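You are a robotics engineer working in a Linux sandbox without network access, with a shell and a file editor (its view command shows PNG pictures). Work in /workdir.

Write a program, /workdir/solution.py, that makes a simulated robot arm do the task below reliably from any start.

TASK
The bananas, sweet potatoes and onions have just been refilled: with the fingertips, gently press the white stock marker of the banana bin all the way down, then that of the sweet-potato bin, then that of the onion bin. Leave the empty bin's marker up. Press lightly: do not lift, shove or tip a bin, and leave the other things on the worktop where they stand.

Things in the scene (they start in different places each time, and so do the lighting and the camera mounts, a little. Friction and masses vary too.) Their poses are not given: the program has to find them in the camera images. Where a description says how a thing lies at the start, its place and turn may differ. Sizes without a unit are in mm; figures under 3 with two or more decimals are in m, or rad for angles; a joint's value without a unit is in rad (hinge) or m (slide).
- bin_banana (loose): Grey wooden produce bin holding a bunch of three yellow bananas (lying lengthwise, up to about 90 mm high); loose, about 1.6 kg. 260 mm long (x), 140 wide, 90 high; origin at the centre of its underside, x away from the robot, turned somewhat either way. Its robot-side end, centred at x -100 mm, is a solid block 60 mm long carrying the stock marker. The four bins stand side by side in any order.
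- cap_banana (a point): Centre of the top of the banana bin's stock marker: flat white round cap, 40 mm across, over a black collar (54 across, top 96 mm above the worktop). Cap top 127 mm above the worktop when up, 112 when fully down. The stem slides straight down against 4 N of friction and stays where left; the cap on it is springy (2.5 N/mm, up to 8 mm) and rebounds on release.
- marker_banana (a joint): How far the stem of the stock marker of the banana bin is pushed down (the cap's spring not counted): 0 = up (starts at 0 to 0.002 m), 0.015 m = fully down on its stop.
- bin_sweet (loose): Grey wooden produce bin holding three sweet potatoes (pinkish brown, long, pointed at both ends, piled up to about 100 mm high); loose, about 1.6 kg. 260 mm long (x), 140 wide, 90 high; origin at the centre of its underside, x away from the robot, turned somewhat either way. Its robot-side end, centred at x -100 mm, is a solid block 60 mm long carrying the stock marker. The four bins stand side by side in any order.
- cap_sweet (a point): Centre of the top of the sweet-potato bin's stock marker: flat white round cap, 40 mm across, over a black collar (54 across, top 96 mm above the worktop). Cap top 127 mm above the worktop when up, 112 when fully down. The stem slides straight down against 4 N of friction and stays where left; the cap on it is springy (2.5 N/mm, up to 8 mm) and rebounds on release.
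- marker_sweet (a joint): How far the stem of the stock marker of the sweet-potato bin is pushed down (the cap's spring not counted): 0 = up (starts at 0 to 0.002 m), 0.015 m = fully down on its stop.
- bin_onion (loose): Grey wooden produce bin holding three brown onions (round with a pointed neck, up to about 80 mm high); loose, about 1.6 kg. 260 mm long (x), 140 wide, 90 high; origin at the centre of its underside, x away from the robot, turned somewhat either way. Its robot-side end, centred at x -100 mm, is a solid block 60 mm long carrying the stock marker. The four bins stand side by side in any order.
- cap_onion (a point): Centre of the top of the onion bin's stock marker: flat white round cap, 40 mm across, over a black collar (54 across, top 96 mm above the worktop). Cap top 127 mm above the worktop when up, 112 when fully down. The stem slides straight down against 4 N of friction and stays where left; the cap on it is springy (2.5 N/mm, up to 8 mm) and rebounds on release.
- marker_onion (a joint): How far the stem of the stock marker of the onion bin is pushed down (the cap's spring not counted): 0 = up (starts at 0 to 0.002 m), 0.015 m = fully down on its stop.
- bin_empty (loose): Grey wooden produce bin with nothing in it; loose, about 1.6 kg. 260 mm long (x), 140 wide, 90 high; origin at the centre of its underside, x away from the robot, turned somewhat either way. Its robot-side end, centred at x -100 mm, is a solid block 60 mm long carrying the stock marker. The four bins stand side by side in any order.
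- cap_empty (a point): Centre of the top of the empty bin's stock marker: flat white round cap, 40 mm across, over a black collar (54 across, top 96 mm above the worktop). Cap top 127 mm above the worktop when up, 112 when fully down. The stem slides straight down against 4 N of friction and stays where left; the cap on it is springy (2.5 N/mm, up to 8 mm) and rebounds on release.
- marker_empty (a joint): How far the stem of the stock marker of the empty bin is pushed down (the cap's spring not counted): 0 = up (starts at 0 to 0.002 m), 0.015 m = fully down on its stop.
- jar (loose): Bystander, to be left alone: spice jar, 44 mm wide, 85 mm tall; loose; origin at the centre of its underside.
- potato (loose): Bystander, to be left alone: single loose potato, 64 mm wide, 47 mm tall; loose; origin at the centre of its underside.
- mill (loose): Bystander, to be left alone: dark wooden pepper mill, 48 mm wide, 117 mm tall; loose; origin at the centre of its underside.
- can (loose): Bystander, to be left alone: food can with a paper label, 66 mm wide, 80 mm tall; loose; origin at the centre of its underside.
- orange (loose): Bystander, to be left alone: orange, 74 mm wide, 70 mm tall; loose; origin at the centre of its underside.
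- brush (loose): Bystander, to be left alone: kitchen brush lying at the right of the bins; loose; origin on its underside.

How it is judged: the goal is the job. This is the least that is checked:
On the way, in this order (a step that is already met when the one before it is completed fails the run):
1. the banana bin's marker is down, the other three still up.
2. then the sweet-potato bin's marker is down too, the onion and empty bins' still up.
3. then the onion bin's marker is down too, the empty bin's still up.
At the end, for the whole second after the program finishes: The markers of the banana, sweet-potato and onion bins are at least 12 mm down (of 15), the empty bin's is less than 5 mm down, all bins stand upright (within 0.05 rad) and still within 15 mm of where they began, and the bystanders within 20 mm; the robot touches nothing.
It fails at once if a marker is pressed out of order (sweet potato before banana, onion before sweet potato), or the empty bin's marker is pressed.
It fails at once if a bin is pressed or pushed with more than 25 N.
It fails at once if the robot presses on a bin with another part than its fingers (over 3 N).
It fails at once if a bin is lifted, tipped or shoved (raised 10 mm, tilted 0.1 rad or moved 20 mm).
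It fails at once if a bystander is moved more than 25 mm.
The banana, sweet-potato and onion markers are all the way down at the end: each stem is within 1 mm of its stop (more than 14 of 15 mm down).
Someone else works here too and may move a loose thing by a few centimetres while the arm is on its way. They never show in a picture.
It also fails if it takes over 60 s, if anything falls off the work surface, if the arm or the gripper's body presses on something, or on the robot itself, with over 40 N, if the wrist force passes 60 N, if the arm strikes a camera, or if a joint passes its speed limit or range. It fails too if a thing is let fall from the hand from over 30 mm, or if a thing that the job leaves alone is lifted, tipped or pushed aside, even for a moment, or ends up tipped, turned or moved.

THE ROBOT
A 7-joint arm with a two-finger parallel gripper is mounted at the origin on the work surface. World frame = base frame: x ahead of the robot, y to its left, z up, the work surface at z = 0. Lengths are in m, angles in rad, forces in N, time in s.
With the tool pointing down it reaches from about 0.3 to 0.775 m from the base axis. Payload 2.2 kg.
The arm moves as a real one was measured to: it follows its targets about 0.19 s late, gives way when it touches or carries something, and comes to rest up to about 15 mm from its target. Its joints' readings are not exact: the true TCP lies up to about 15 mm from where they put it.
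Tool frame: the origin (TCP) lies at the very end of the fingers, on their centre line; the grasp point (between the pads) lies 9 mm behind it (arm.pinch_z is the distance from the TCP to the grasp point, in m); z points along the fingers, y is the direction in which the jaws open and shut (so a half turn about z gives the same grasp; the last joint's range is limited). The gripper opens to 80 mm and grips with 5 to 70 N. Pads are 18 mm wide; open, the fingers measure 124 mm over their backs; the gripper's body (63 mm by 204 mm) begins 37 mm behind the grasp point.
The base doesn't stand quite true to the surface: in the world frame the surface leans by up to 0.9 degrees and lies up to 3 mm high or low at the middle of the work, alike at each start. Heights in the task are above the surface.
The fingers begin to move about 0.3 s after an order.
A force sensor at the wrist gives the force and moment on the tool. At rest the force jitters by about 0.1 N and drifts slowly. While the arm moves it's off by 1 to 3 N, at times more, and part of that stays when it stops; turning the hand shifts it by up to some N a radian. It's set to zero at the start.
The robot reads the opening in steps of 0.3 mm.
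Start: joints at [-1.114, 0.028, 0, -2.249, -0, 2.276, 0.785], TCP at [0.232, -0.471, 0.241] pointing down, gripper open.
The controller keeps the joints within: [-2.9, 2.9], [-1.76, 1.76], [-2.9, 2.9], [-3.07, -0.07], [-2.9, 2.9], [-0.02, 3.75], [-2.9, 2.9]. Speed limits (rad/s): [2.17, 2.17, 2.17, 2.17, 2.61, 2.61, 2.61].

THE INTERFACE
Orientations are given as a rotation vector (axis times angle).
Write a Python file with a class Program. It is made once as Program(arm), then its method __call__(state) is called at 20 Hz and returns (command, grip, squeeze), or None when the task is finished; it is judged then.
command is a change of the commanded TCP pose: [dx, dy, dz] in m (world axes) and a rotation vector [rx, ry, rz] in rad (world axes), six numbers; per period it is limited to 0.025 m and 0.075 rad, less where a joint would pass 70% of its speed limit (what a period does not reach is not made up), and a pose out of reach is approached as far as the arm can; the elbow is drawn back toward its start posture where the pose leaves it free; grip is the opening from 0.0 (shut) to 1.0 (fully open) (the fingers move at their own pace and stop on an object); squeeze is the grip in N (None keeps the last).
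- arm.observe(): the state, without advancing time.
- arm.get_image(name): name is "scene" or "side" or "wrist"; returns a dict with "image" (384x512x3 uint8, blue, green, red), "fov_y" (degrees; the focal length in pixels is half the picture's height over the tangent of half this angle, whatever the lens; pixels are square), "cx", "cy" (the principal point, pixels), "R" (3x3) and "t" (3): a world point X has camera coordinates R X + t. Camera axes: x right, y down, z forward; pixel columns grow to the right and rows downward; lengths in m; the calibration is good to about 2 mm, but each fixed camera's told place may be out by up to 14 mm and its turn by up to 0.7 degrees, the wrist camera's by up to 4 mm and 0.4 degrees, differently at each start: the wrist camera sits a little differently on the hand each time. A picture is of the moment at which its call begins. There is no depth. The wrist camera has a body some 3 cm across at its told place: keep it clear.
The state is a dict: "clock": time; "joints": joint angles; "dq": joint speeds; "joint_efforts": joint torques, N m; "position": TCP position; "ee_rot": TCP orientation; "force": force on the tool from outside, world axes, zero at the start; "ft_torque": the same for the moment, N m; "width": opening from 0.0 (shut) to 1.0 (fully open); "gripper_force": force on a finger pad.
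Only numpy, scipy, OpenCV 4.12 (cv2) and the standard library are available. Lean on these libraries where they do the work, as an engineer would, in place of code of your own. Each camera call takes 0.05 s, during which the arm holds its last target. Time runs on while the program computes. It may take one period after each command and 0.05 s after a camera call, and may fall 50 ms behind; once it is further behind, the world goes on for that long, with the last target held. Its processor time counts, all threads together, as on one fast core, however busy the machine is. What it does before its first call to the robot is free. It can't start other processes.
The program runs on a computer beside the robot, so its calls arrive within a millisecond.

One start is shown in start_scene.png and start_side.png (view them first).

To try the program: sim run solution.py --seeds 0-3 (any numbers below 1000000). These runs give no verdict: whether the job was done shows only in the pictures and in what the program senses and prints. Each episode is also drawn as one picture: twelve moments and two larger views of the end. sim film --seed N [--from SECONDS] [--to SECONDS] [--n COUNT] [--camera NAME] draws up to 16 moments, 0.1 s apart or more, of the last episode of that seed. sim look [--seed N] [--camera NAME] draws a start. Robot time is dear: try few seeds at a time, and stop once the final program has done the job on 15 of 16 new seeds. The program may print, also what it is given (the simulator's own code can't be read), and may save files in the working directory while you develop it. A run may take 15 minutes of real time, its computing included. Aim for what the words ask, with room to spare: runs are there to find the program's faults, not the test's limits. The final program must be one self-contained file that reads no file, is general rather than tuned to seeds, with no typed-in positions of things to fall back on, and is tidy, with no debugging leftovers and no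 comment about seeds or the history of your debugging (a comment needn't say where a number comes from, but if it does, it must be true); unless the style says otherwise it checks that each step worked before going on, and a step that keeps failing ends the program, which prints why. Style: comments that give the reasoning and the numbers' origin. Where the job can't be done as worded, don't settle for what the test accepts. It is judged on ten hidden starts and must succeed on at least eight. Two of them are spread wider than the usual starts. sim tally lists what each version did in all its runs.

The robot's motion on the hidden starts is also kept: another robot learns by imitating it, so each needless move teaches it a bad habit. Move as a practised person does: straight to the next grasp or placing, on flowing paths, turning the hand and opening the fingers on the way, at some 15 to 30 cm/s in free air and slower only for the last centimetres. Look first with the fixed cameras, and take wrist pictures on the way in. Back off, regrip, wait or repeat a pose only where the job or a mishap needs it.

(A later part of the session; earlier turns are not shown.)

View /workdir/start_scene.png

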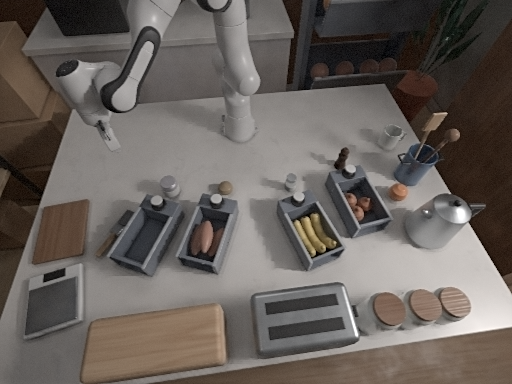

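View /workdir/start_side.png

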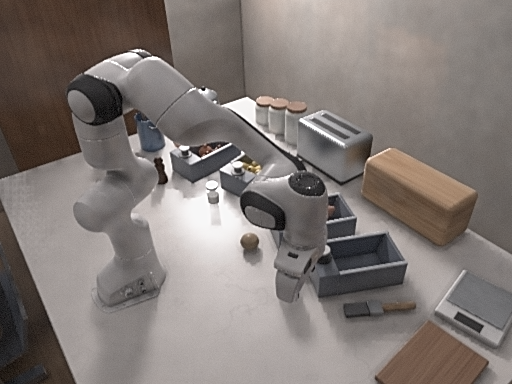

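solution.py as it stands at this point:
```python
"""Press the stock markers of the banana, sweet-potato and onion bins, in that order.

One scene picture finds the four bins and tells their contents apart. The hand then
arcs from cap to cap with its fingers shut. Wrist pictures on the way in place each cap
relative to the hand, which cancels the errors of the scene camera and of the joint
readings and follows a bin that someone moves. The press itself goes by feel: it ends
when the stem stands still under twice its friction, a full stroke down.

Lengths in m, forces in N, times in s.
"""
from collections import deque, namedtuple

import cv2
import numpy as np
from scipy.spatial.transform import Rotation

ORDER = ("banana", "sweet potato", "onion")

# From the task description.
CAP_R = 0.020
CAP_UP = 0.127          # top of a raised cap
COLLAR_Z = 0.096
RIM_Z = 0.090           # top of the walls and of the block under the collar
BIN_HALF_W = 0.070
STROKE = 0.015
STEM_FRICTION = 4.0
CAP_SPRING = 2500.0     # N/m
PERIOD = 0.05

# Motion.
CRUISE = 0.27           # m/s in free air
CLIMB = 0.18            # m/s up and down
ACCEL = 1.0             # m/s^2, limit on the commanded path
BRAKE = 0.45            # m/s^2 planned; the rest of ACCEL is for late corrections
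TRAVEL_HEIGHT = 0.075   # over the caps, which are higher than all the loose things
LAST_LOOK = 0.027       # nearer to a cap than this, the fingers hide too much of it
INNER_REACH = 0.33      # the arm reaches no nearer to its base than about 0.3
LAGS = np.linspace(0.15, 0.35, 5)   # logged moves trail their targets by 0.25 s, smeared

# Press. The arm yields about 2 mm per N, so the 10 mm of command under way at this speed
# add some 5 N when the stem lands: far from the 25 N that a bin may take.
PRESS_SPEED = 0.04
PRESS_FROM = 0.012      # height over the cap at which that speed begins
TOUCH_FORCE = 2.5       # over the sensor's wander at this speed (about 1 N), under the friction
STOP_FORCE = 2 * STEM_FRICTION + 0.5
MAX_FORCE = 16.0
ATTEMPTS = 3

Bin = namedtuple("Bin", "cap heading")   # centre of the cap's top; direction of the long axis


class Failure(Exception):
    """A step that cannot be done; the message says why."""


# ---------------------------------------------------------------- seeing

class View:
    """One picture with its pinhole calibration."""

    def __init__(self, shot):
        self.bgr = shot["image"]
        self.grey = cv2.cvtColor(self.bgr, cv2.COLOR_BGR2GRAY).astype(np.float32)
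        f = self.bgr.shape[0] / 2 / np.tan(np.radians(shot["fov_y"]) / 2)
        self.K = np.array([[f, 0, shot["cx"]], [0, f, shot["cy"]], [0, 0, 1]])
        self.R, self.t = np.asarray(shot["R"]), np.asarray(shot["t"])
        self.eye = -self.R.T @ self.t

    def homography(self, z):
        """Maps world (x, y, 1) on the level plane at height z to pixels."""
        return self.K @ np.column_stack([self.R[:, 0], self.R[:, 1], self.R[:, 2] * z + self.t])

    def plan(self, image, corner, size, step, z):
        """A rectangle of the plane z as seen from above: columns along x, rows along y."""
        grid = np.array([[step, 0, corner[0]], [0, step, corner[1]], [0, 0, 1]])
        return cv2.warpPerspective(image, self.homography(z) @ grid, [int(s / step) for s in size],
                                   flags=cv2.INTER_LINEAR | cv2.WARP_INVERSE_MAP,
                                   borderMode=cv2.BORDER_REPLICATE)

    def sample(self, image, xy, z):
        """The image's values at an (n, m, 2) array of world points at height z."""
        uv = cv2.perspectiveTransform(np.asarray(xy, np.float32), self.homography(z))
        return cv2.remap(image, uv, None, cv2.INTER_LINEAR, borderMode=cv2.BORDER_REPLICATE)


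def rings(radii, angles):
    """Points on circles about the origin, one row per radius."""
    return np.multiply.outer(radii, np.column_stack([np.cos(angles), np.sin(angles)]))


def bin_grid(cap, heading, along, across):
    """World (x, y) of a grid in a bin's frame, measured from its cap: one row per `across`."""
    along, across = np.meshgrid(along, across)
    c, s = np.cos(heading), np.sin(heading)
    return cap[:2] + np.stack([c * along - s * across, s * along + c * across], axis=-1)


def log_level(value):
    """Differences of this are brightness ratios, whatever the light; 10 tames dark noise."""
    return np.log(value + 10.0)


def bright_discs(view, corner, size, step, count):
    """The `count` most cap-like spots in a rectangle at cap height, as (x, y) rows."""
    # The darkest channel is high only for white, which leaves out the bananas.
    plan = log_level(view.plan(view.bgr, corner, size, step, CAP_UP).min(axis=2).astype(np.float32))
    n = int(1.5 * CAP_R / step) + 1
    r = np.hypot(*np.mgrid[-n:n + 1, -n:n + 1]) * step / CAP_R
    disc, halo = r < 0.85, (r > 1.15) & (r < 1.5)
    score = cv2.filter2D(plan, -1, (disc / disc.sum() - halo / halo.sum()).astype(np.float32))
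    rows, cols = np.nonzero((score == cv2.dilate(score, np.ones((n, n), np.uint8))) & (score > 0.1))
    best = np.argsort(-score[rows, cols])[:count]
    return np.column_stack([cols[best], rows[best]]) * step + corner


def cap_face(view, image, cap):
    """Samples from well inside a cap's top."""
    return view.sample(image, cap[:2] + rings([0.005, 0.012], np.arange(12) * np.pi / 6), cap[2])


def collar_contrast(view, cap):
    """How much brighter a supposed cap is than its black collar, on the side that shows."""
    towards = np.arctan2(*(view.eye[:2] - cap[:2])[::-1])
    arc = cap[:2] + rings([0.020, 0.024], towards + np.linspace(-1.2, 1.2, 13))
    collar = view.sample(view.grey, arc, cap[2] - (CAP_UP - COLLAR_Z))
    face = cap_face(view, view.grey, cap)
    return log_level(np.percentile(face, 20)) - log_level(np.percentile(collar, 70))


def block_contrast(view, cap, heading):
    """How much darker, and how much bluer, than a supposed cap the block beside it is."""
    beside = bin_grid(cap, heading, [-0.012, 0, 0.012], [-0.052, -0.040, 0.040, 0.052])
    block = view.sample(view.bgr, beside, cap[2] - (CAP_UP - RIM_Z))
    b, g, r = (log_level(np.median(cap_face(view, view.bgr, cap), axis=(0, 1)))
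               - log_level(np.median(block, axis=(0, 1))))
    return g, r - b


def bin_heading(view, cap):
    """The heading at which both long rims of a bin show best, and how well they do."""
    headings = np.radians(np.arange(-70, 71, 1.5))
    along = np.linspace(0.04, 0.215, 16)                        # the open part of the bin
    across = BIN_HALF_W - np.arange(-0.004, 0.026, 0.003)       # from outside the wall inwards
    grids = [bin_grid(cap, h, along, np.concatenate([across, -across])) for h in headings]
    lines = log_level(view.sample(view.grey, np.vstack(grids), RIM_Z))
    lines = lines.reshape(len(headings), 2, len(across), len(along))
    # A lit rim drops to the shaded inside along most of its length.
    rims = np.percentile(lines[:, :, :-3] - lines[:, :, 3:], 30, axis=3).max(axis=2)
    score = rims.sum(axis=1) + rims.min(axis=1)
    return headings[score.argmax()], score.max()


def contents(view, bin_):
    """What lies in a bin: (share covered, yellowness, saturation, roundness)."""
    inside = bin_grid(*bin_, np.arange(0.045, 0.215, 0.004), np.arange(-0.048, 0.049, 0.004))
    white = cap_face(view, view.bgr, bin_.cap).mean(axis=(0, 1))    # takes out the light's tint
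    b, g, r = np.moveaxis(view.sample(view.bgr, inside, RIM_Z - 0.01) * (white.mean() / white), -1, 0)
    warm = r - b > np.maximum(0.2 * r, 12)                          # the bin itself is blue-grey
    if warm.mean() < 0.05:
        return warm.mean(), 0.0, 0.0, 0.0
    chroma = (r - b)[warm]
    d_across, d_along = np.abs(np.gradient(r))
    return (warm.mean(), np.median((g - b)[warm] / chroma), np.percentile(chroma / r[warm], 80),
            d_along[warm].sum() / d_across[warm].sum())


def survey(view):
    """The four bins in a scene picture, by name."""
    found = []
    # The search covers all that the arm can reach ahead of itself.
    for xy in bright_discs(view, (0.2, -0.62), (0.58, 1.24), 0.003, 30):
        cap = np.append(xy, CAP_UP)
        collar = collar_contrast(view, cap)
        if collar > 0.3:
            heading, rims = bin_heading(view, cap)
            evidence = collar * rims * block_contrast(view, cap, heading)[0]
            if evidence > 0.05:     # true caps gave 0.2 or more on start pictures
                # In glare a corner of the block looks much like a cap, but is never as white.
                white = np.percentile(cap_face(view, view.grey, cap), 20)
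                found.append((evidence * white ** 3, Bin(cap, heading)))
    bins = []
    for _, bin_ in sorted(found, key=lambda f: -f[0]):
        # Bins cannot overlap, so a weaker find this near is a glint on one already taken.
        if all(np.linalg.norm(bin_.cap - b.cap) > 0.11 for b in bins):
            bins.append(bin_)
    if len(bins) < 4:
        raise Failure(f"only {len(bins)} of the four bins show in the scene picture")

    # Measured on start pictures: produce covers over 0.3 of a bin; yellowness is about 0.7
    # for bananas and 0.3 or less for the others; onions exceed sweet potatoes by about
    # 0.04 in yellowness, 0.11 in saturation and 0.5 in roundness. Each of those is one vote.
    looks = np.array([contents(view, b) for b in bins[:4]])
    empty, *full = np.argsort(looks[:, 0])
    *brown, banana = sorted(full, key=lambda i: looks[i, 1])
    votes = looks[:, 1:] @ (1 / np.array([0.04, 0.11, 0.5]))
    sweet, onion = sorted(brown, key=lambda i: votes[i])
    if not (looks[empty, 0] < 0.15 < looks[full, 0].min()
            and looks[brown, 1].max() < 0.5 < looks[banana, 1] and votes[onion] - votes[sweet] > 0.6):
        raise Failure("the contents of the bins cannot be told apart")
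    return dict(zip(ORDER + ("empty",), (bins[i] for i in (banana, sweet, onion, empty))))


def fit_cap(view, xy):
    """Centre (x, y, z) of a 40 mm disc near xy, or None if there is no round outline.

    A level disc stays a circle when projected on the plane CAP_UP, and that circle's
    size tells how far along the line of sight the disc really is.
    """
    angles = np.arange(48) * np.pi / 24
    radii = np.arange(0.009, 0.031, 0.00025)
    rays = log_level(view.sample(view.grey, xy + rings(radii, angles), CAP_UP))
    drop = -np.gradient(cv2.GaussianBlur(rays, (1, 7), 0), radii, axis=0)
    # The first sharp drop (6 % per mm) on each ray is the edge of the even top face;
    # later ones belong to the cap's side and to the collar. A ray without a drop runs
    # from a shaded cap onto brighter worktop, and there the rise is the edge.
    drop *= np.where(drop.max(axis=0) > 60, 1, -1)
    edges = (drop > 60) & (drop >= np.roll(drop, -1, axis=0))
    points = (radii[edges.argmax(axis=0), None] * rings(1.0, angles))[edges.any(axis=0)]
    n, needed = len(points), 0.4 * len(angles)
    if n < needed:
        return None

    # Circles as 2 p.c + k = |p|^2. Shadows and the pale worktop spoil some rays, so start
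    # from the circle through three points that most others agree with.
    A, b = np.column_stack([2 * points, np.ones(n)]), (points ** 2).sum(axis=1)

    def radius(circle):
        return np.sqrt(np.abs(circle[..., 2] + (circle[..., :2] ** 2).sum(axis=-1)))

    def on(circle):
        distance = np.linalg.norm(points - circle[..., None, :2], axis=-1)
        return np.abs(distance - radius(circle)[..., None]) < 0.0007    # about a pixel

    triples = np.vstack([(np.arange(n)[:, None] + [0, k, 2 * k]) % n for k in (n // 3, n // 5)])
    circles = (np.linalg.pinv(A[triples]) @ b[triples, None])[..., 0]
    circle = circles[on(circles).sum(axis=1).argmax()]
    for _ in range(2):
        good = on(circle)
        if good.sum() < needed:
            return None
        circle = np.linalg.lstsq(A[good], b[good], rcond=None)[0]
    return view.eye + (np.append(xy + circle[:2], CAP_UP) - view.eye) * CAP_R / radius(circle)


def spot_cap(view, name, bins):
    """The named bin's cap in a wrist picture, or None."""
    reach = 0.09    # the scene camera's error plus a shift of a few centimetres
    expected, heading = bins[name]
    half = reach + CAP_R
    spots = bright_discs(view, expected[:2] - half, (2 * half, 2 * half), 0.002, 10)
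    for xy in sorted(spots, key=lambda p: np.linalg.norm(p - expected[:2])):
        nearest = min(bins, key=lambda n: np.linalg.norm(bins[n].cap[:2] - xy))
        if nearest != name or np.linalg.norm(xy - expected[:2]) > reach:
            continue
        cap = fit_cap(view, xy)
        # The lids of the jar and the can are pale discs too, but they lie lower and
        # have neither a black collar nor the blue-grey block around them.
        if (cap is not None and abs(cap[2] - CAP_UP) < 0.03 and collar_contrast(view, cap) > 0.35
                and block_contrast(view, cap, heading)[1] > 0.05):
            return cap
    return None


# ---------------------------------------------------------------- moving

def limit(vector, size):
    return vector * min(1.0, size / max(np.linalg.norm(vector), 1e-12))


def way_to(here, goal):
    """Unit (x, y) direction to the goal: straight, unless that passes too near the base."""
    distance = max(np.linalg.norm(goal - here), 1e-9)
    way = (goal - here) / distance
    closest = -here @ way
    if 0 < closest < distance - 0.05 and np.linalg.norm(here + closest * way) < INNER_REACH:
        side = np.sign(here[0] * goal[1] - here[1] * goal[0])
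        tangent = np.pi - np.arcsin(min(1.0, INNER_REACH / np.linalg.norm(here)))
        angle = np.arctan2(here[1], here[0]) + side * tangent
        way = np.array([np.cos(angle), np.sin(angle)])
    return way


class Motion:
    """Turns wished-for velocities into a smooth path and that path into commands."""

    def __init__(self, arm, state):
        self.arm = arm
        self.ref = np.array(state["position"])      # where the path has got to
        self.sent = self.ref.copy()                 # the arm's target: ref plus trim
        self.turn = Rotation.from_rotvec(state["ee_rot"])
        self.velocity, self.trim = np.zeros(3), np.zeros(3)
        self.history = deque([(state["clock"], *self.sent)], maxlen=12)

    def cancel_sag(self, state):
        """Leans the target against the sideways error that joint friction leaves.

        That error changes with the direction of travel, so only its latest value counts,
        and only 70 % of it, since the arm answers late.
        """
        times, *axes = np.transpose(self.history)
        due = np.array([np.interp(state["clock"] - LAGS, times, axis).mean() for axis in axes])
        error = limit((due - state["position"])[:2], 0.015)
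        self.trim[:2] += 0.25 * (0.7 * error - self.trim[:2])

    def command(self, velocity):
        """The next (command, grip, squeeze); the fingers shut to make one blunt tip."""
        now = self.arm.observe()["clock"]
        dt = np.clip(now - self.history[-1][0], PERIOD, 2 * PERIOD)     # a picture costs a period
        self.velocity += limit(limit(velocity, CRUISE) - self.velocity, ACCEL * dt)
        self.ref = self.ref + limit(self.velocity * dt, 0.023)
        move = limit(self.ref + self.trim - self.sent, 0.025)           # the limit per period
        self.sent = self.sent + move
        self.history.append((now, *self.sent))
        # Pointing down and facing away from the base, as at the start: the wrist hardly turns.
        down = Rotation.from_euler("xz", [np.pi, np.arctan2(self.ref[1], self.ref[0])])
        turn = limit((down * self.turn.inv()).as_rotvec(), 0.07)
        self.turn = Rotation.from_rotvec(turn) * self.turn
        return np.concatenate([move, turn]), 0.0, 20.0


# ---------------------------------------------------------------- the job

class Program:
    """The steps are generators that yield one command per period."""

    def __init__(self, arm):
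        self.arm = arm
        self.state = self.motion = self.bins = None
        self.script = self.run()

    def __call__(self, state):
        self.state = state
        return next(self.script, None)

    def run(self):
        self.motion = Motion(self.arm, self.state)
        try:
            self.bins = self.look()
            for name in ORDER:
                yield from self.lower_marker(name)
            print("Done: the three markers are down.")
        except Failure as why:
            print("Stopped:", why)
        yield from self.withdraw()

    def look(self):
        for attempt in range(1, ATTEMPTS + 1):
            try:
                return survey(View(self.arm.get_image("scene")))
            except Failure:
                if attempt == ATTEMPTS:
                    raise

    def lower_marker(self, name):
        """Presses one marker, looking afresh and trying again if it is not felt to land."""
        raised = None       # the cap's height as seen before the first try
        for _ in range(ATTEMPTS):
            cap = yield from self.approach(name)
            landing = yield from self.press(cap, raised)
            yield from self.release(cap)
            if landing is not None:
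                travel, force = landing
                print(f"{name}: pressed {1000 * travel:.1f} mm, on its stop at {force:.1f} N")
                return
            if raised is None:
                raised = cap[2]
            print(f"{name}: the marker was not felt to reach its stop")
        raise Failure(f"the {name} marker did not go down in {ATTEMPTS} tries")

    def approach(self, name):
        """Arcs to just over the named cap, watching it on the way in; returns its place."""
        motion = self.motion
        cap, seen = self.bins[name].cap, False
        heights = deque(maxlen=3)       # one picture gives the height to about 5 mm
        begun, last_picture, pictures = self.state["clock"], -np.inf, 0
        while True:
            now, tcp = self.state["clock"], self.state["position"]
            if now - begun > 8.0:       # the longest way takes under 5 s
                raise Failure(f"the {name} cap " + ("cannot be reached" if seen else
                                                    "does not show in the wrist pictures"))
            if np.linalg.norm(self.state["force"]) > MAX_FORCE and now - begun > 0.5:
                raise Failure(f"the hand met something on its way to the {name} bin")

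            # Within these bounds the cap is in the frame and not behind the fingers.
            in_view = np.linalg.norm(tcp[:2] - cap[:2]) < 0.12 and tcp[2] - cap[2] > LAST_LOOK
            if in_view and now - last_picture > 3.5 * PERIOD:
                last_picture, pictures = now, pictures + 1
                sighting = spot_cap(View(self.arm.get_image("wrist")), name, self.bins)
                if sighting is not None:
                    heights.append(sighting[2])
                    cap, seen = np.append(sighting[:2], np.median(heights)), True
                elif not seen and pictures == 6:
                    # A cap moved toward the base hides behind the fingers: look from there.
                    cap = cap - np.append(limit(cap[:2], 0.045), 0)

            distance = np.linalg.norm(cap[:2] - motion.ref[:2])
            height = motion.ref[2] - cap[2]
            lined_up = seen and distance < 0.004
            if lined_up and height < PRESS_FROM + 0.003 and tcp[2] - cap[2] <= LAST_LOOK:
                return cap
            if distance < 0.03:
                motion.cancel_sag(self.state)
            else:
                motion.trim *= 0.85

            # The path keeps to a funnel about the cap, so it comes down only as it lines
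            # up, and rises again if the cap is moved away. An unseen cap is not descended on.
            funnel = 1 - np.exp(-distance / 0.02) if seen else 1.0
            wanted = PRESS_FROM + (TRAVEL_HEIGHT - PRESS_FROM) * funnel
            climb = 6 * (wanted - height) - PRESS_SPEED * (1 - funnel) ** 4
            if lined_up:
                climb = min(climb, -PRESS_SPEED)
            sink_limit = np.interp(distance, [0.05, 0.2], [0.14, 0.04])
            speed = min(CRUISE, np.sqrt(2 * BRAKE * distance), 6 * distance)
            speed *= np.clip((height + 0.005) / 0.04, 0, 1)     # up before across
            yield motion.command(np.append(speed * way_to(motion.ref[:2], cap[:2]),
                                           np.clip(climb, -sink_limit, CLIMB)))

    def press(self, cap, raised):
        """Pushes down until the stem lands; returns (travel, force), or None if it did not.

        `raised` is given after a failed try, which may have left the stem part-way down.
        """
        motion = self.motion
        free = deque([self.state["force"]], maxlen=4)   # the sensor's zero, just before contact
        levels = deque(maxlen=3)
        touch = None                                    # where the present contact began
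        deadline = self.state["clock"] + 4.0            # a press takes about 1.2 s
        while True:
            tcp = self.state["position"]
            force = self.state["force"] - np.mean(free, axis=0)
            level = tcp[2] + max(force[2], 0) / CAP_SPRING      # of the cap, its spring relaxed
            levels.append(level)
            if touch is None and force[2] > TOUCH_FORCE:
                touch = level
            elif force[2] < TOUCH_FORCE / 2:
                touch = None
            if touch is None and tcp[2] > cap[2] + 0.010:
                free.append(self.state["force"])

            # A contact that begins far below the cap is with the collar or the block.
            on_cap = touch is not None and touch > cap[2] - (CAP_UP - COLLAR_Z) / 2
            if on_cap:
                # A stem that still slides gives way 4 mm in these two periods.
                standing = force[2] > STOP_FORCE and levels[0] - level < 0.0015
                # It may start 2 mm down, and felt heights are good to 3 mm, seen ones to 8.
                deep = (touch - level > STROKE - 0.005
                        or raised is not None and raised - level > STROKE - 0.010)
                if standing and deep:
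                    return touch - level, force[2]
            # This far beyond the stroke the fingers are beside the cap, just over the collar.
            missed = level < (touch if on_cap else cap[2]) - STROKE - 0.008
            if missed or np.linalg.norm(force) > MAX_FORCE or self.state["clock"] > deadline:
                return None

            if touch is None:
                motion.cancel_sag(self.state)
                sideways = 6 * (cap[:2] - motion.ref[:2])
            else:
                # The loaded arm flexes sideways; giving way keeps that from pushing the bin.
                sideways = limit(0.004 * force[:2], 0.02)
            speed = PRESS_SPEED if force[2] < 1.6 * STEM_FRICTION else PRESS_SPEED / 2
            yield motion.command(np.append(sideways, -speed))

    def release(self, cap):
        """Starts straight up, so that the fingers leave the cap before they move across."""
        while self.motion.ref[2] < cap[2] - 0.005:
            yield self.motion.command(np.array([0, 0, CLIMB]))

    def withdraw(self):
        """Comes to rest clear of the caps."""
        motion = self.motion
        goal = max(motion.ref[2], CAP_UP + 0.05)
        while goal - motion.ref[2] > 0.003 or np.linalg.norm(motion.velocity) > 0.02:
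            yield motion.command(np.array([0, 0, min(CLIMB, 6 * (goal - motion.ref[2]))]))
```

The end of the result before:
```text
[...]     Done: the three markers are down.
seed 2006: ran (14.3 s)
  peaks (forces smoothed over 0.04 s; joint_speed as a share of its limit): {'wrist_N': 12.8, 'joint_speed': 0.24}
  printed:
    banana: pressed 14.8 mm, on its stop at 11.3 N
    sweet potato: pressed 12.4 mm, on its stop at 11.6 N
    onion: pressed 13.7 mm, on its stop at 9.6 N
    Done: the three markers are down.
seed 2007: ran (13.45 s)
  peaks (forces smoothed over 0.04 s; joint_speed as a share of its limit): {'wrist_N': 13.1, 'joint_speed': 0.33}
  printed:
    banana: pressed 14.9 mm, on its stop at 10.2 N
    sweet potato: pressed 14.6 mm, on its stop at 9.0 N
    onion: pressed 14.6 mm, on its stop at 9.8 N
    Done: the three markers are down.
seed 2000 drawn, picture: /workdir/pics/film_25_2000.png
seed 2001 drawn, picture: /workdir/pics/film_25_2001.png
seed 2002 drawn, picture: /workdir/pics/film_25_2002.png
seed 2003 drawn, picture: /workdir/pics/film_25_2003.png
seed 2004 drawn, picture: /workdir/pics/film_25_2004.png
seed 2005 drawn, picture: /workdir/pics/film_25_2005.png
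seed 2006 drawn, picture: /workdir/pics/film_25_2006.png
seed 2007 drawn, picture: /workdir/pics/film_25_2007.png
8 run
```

```bash
cd /workdir; cat > mo.py <<'E'
import cv2,sys,numpy as np
out=sys.argv[1];T=[]
for f in sys.argv[2:]:
    im=cv2.imread(f);fr=[im[r*225+50:r*225+185,c*300+35:c*300+255] for r in range(3) for c in range(4)]
    a=np.vstack([np.hstack(fr[i:i+4]) for i in (0,4,8)]);a=cv2.resize(a,None,fx=1.25,fy=1.25,interpolation=cv2.INTER_CUBIC)
    side=cv2.resize(im[765:1085,780:1160],(600,a.shape[0]),interpolation=cv2.INTER_CUBIC)
    w=cv2.resize(im[675:,:600],(400,a.shape[0]*0+300));w=np.vstack([w,np.zeros((a.shape[0]-300,400,3),np.uint8)]);cv2.putText(w,f[-8:-4],(20,400),0,1.5,(255,255,255),2)
    T.append(np.hstack([a,side,w]))
cv2.imwrite(out,np.vstack(T))
E
python3 mo.py pics/a.png pics/film_25_200[0-3].png; python3 mo.py pics/b.png pics/film_25_200[4-7].png; sim tally
```

View /workdir/pics/a.png

View /workdir/pics/b.png

```text
version 1, probe.py: 6 runs, on seeds 0-5; peak wrist force 0 N, highest fall 0 mm, largest shift of a thing to be left alone 0 mm
version 2, dev.py: 2 runs, on seeds 0-1; peak wrist force 13 N, highest fall 0 mm, largest shift of a thing to be left alone 5 mm
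version 3, dev.py: 4 runs, on seeds 2-5; peak wrist force 14 N, highest fall 0 mm, largest shift of a thing to be left alone 2 mm
version 4, dev.py: 3 runs, on seeds 107,119,143; peak wrist force 13 N, highest fall 0 mm, largest shift of a thing to be left alone 1 mm
version 5, dev.py: 1 runs, on seeds 6; peak wrist force 12 N, highest fall 0 mm, largest shift of a thing to be left alone 2 mm
version 6, dev.py: 1 runs, on seeds 6; peak wrist force 12 N, highest fall 0 mm, largest shift of a thing to be left alone 2 mm
version 7, solution.py as it stands: 8 runs, on seeds 2000-2007; peak wrist force 13 N, highest fall 0 mm, largest shift of a thing to be left alone 3 mm
```

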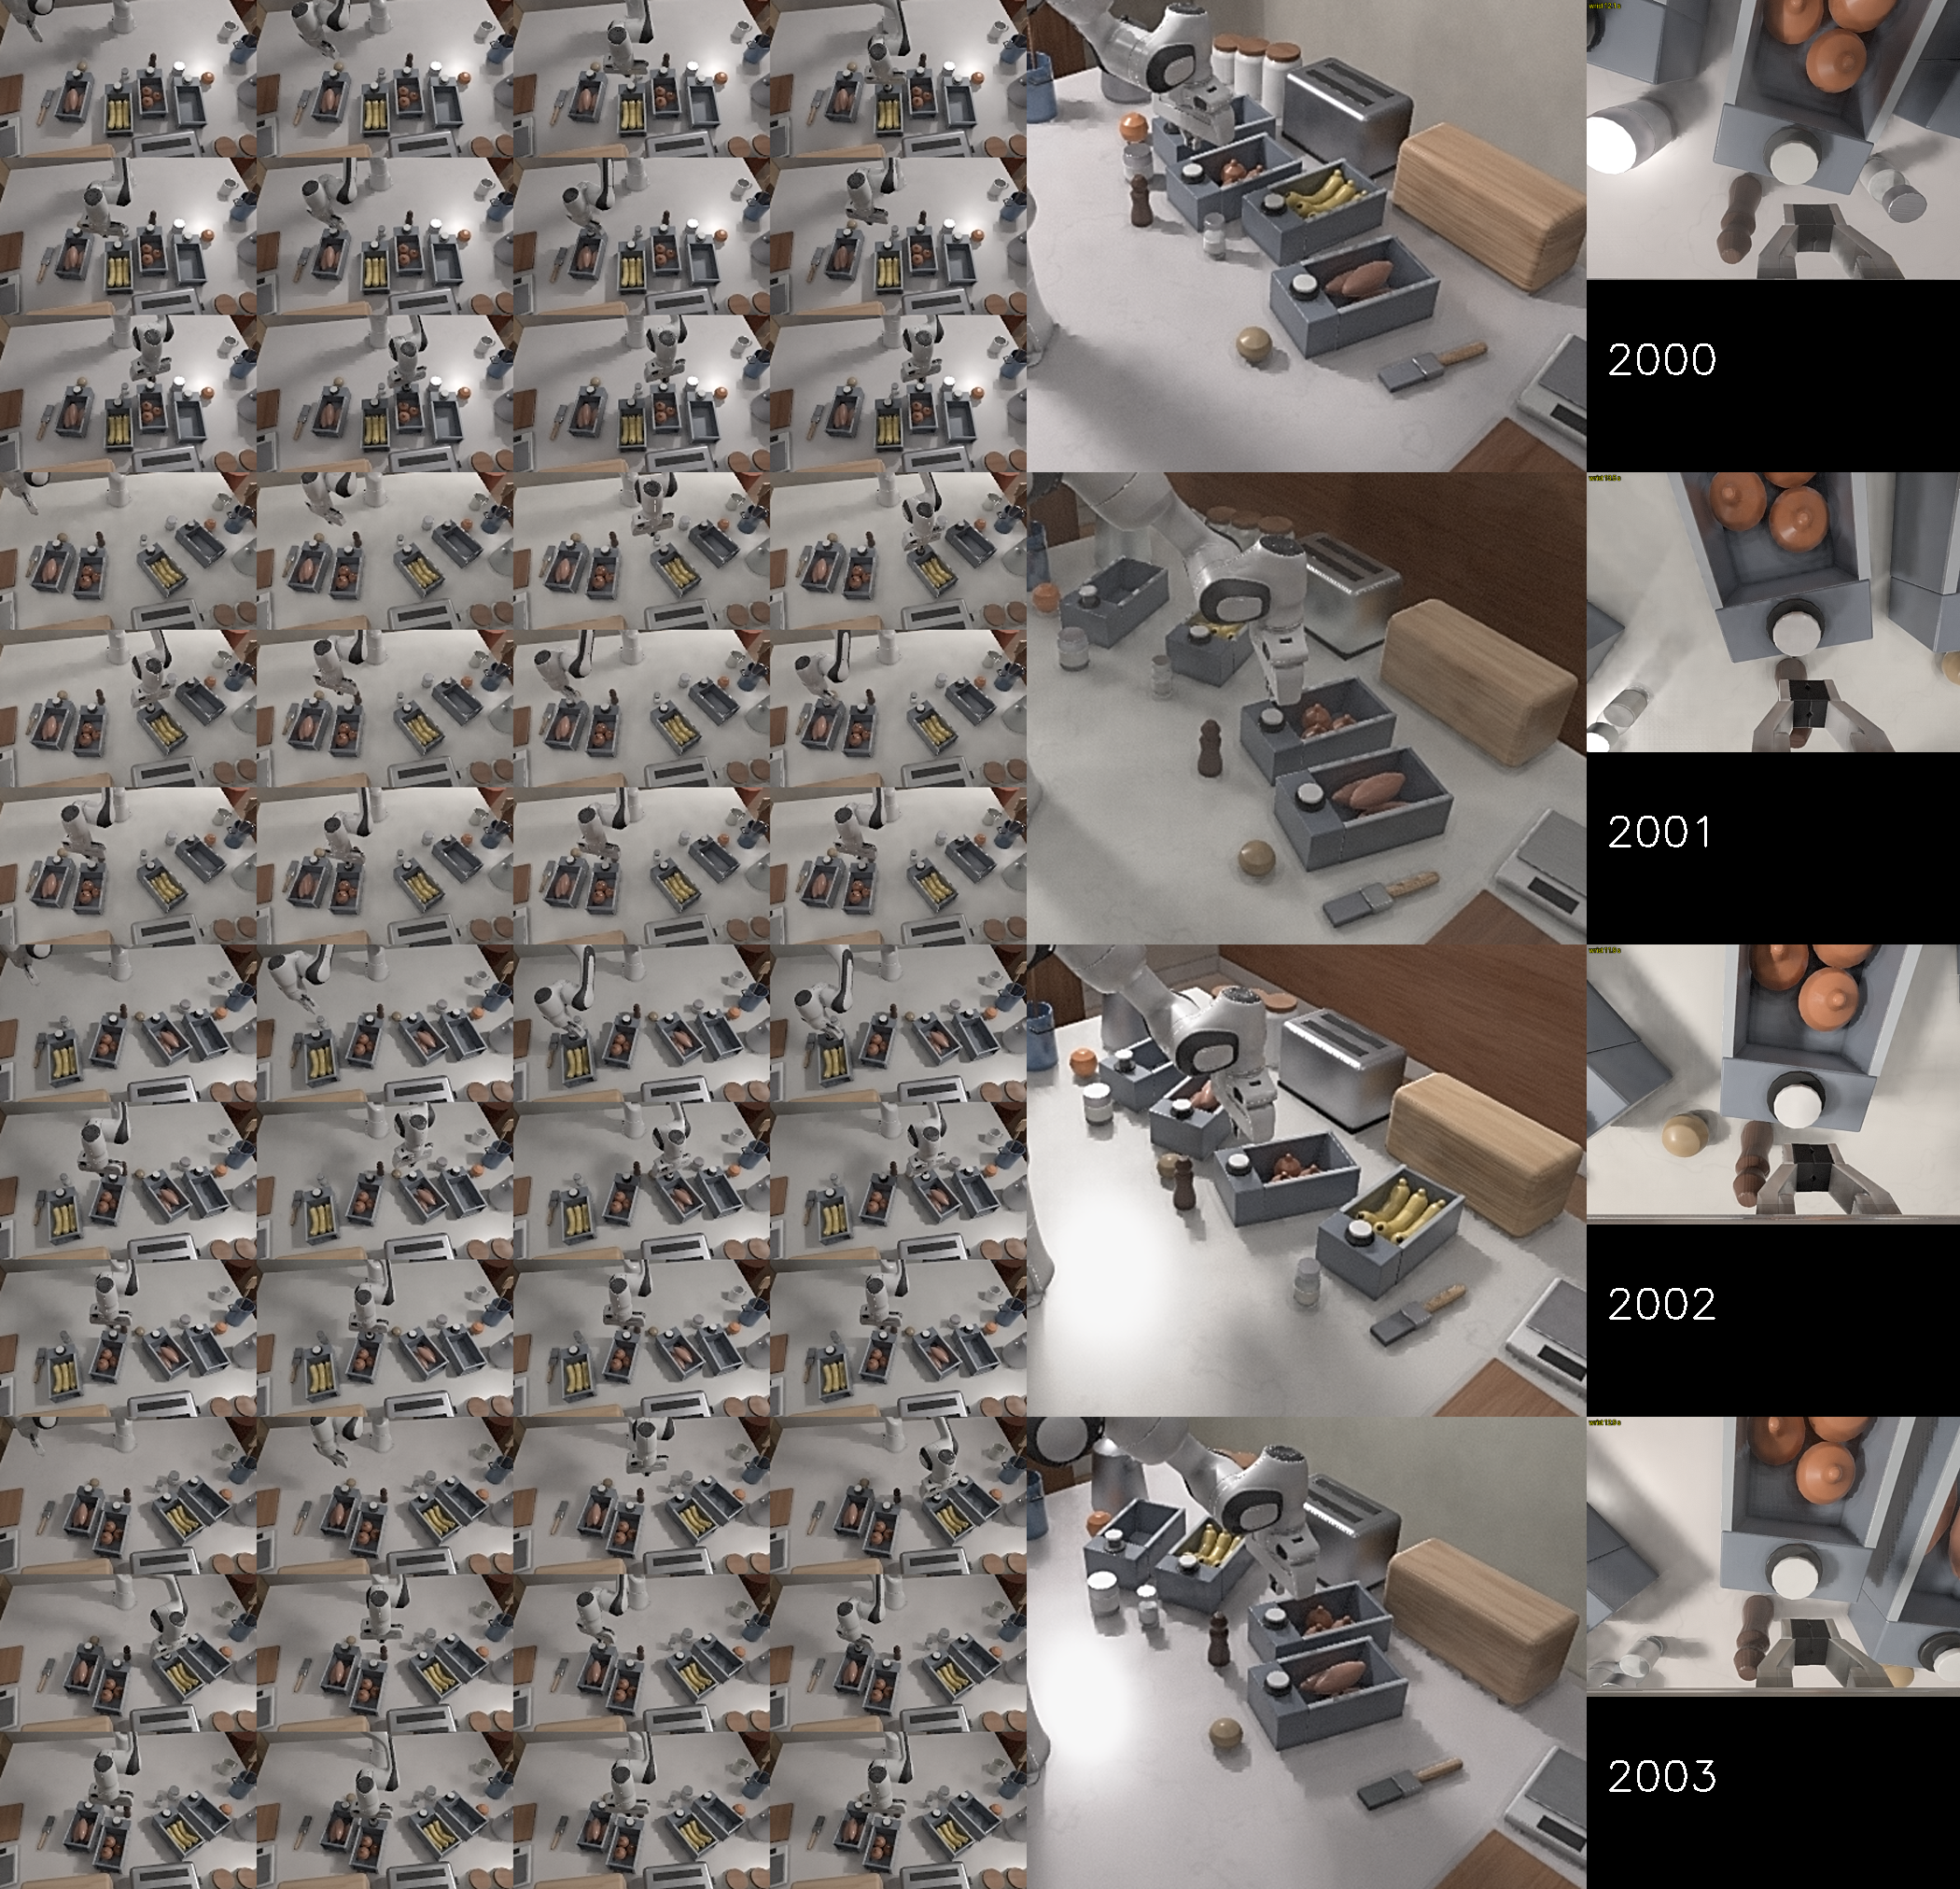

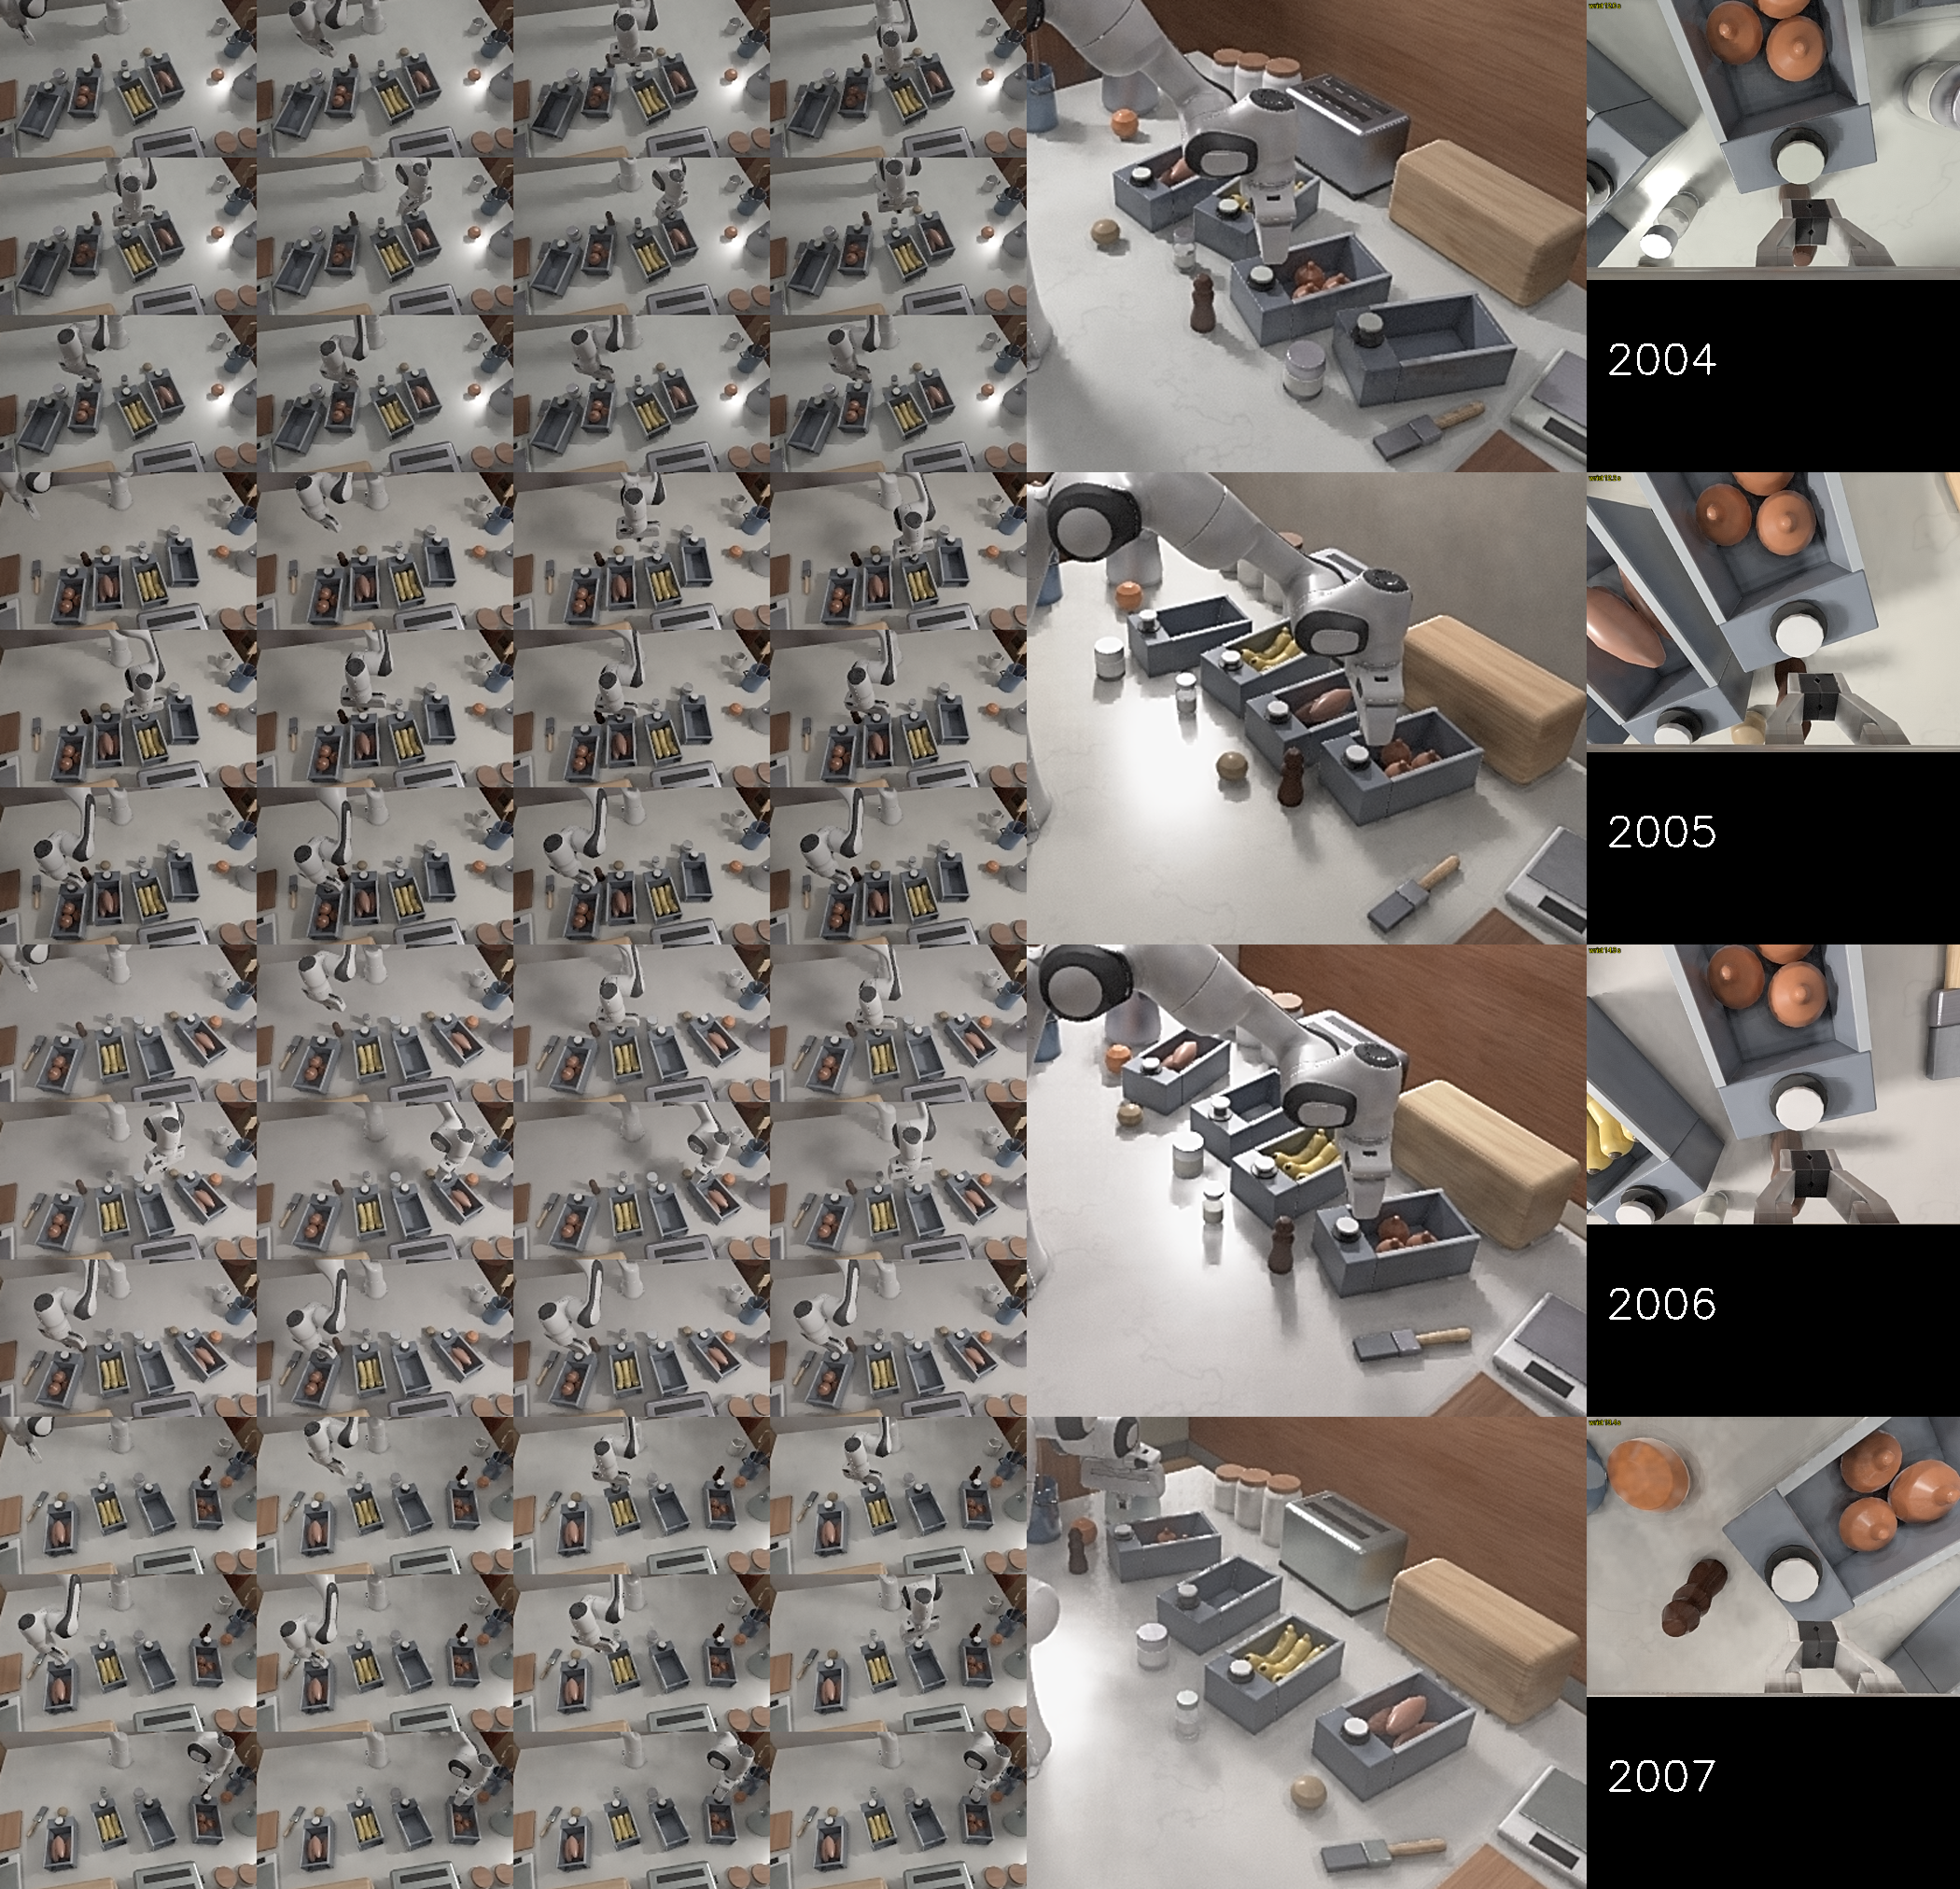

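```bash
cd /workdir; cat > idle.py <<'E'
import numpy as np
class Program:
    def __init__(s, arm): pass
    def __call__(s, st): return None if st['clock']>12.5 else (np.zeros(6),1.0,None)
E
sim run idle.py --seeds 0-1 | grep -v picture; sim tally | tail -2
```

```text
seed 0: ran (13.85 s)
  peaks (forces smoothed over 0.04 s; joint_speed as a share of its limit): {'wrist_N': 0.07, 'joint_speed': 0.0}
seed 1: ran (13.85 s)
  peaks (forces smoothed over 0.04 s; joint_speed as a share of its limit): {'wrist_N': 0.07, 'joint_speed': 0.0}
2 run
version 7, solution.py as it stands: 8 runs, on seeds 2000-2007; peak wrist force 13 N, highest fall 0 mm, largest shift of a thing to be left alone 3 mm
version 8, idle.py: 2 runs, on seeds 0-1; peak wrist force 0 N, highest fall 0 mm, largest shift of a thing to be left alone 0 mm
```

```bash
cd /workdir; cat > lat.py <<'E'
import pickle,sys,numpy as np
np.set_printoptions(precision=1,suppress=True,linewidth=250,floatmode='fixed',sign=' ')
for f in sys.argv[1:]:
    S=pickle.load(open(f,'rb'))['st'];g=lambda k:np.array([s[k] for s in S])
    t,p,F,u=g('clock'),g('position'),g('force'),g('sent')
    c=(F[:,2]>2.8)&(p[:,2]<0.15)
    for i in [i for i in range(6,len(t)) if c[i] and not c[i-6:i].any()]:
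        j=i
        while j<len(t)-1 and c[j:j+4].any(): j+=1
        r=np.append(p[i,:2],0);R=np.linalg.norm(r);r/=R;n=np.cross([0,0,1],r);G=F-F[i-6:i-2].mean(0)
        k=list(range(i,j-9,3))[:4]+list(range(j-9,j+1))
        print('R %.2f rad'%R,G[k]@r,'tan max %.1f'%np.abs(G[i:j]@n).max(),'Fz %.1f'%G[i:j,2].max(),'slip',((p[j-1]-p[i])@r*1e3).round(1),((p[j-1]-p[i])@n*1e3).round(1),'after',(p[j:j+7:2]-p[i])@r*1e3,'cmd %.1f'%((u[j-4]-u[i])@r*1e3))
E
python3 lat.py old/r17992173*.pkl data/r*.pkl
```

```text
R 0.56 rad [-1.3 -2.2 -3.0 -2.2 -2.1 -3.4 -4.2 -4.4 -4.9 -4.8 -6.0 -5.1 -4.3 -0.4] tan max 0.9 Fz 12.8 slip 0.3 0.6 after [ 0.7  2.5  1.4 -4.7] cmd -6.9
R 0.58 rad [-1.4 -1.9 -2.5 -1.7 -1.5 -2.4 -3.4 -4.6 -4.6 -4.3 -5.4 -4.8 -3.9  0.0] tan max 0.9 Fz 11.4 slip 1.2 -0.3 after [ 2.0  3.7  3.4  1.9] cmd -5.0
R 0.55 rad [-1.5 -2.2 -2.5 -2.4 -1.7 -2.5 -3.6 -4.1 -4.0 -4.0 -5.1 -6.5 -6.0 -1.3] tan max 0.5 Fz 11.8 slip 0.3 0.2 after [ 0.8  2.6  3.4  4.3] cmd -5.8
R 0.50 rad [-1.1 -1.5 -2.2 -1.4 -1.1 -2.6 -3.5 -4.0 -4.2 -3.8 -4.7 -5.5 -5.2 -1.6] tan max 0.9 Fz 12.2 slip 0.2 0.4 after [ 0.2  1.1  0.5 -0.6] cmd -4.9
R 0.62 rad [-1.5 -1.7 -2.2 -2.3 -2.4 -3.5 -4.3 -4.7 -4.6 -4.6 -5.7 -5.1 -3.4  0.5] tan max 0.4 Fz 10.8 slip 1.0 0.0 after [ 1.8  3.7  3.2 -2.0] cmd -6.0
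R 0.48 rad [-1.8 -2.5 -2.2 -1.5 -2.1 -3.7 -4.1 -4.7 -4.3 -4.2 -5.0 -5.9 -5.6 -2.5] tan max 0.5 Fz 11.9 slip 0.2 0.3 after [ 0.2  1.0  1.6  2.6] cmd -6.3
R 0.50 rad [-1.7 -2.3 -1.8 -1.4 -1.0 -1.7 -3.0 -3.3 -3.9 -4.1 -4.7 -6.3 -5.4 -2.3] tan max 0.6 Fz 11.3 slip 0.2 0.4 after [ 0.2  1.1  0.3 -1.5] cmd -4.3
R 0.56 rad [-1.8 -2.0 -1.4 -0.7 -1.1 -2.8 -3.5 -3.8 -3.7 -3.5 -4.8 -4.6 -3.3 -0.9] tan max 0.8 Fz 11.4 slip 0.7 0.7 after [ 1.3  2.4  1.4 -3.3] cmd -4.3
R 0.60 rad [-1.1 -0.6 -0.2  0.1 -0.1 -1.1 -1.9 -2.9 -2.2 -2.9 -3.6 -5.4 -4.9 -1.1] tan max 1.0 Fz 10.6 slip 0.2 0.1 after [ 0.5  1.9  2.3  2.7] cmd -1.7
R 0.49 rad [-1.7 -2.5 -2.5 -2.1 -1.8 -2.9 -3.7 -4.2 -4.5 -4.7 -5.5 -5.9 -5.0 -0.7] tan max 0.4 Fz 11.3 slip 0.4 0.4 after [ 0.8  2.0  3.4  6.9] cmd -5.7
R 0.56 rad [ 0.0  0.0  0.2 -0.3 -0.8 -1.4 -1.5 -1.1 -1.9 -2.3] tan max 1.5 Fz 3.9 slip 0.2 0.0 after [ 0.6  2.4  5.7  8.6] cmd -0.0
R 0.56 rad [-1.5 -2.4 -2.7 -2.9 -3.9 -4.4 -4.0 -3.9 -3.8 -4.4 -4.1 -3.2  0.3] tan max 1.0 Fz 10.5 slip 1.8 0.2 after [ 2.6  3.9  3.4  1.6] cmd -6.7
R 0.55 rad [-1.8 -1.9 -2.1 -1.6 -2.6 -3.7 -4.2 -4.4 -4.6 -4.6 -5.3 -5.9 -5.4 -1.3] tan max 0.7 Fz 11.5 slip 0.3 0.3 after [ 0.7  2.5  3.0  3.8] cmd -5.8
```

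```bash
cd /workdir; python3 - <<'E'
s=open('solution.py').read()
def rep(a,b):
    global s
    assert s.count(a)==1,a
    s=s.replace(a,b)
a=s.index("            if touch is None:\n                motion.cancel_sag");b=s.index("            yield motion.command(np.append(sideways, -speed))")
s=s[:a]+'''            speed = PRESS_SPEED if force[2] < 1.6 * STEM_FRICTION else PRESS_SPEED / 2
            if touch is None:
                motion.cancel_sag(self.state)
                sideways = 6 * (cap[:2] - motion.ref[:2])
            else:
                # Lean against the arm's flex, and give way to what side force is left.
                sideways = limit(0.004 * force[:2], 0.02) - limit(cap[:2], LEAN_IN)
'''+s[b:]
rep("MAX_FORCE = 16.0\n",'''MAX_FORCE = 16.0
# Under load the arm flexes away from its base, with up to 6 N in logged presses, and about
# 4 N can slide a bin. Drawing the target inward at this speed takes that push off.
LEAN_IN = 0.016
''')
rep('''            yield self.motion.command(np.array([0, 0, CLIMB]))
''','''            yield self.motion.command(np.append(-limit(cap[:2], LEAN_IN), CLIMB))
''')
rep('"""Starts straight up, so that','"""Starts upward, so that')
open('solution.py','w').write(s)
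E
mv data/r*.pkl old/; cat solution.py wrap.txt > dev.py; sim run dev.py --seeds 3,2006 | grep -v picture; python3 lat.py data/r*.pkl; sim tally | tail -2
```

```text
seed 3: ran (11.8 s)
  peaks (forces smoothed over 0.04 s; joint_speed as a share of its limit): {'wrist_N': 11.72, 'joint_speed': 0.23}
  printed:
    banana: pressed 14.5 mm, on its stop at 10.4 N
    sweet potato: pressed 13.7 mm, on its stop at 10.1 N
    onion: pressed 14.5 mm, on its stop at 9.4 N
    Done: the three markers are down.
    data/r1799217800_2151.pkl
seed 2006: ran (14.25 s)
  peaks (forces smoothed over 0.04 s; joint_speed as a share of its limit): {'wrist_N': 11.46, 'joint_speed': 0.25}
  printed:
    banana: pressed 14.8 mm, on its stop at 9.9 N
    sweet potato: pressed 13.3 mm, on its stop at 10.9 N
    onion: pressed 13.2 mm, on its stop at 9.3 N
    Done: the three markers are down.
    data/r1799217803_2152.pkl
2 run
R 0.44 rad [-2.1 -2.5 -1.9 -0.1 -0.2 -1.3 -1.6 -1.9 -1.4 -1.3 -2.0 -2.0 -1.2  1.0] tan max 0.6 Fz 12.0 slip -0.2 0.5 after [-0.3 -2.2 -4.2 -6.4] cmd -15.4
R 0.46 rad [-1.5 -1.8 -0.3  1.0  0.0 -0.7 -1.1 -0.8 -0.8 -1.6 -1.8 -0.9  0.5] tan max 0.6 Fz 11.2 slip -0.2 0.6 after [-0.3 -2.7 -4.5 -5.6] cmd -12.7
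R 0.58 rad [-1.7 -2.0 -0.6  1.1  1.5  0.5  0.3 -0.7 -0.7 -0.7 -1.5 -1.0  0.3  0.7] tan max 1.0 Fz 11.0 slip -0.1 0.6 after [-0.2 -1.6 -2.6 -3.2] cmd -13.0
R 0.51 rad [-1.3 -2.1 -1.4  0.3  1.1  0.1 -0.2 -0.7 -0.8 -0.8 -2.0 -1.3 -0.9  0.0] tan max 0.5 Fz 10.7 slip -0.1 0.5 after [-0.3 -2.4 -4.1 -5.7] cmd -14.6
R 0.60 rad [-1.9 -2.5 -1.3 -0.1  0.2 -0.9 -1.6 -1.7 -1.7 -1.4 -1.4 -0.5  0.7  0.1] tan max 1.0 Fz 11.5 slip -0.1 0.6 after [ -0.2  -2.0  -5.1 -10.5] cmd -15.3
R 0.61 rad [-1.8 -1.6 -0.7  0.6  1.4  0.6 -0.1 -0.6 -1.0 -1.0 -2.1 -1.2 -0.7 -0.1] tan max 0.9 Fz 10.7 slip -0.1 0.2 after [-0.2 -1.0 -1.7 -2.2] cmd -12.7
version 9, dev.py: 2 runs, on seeds 3,2006; peak wrist force 12 N, highest fall 0 mm, largest shift of a thing to be left alone 0 mm
The program as it stands hasn't run.
```

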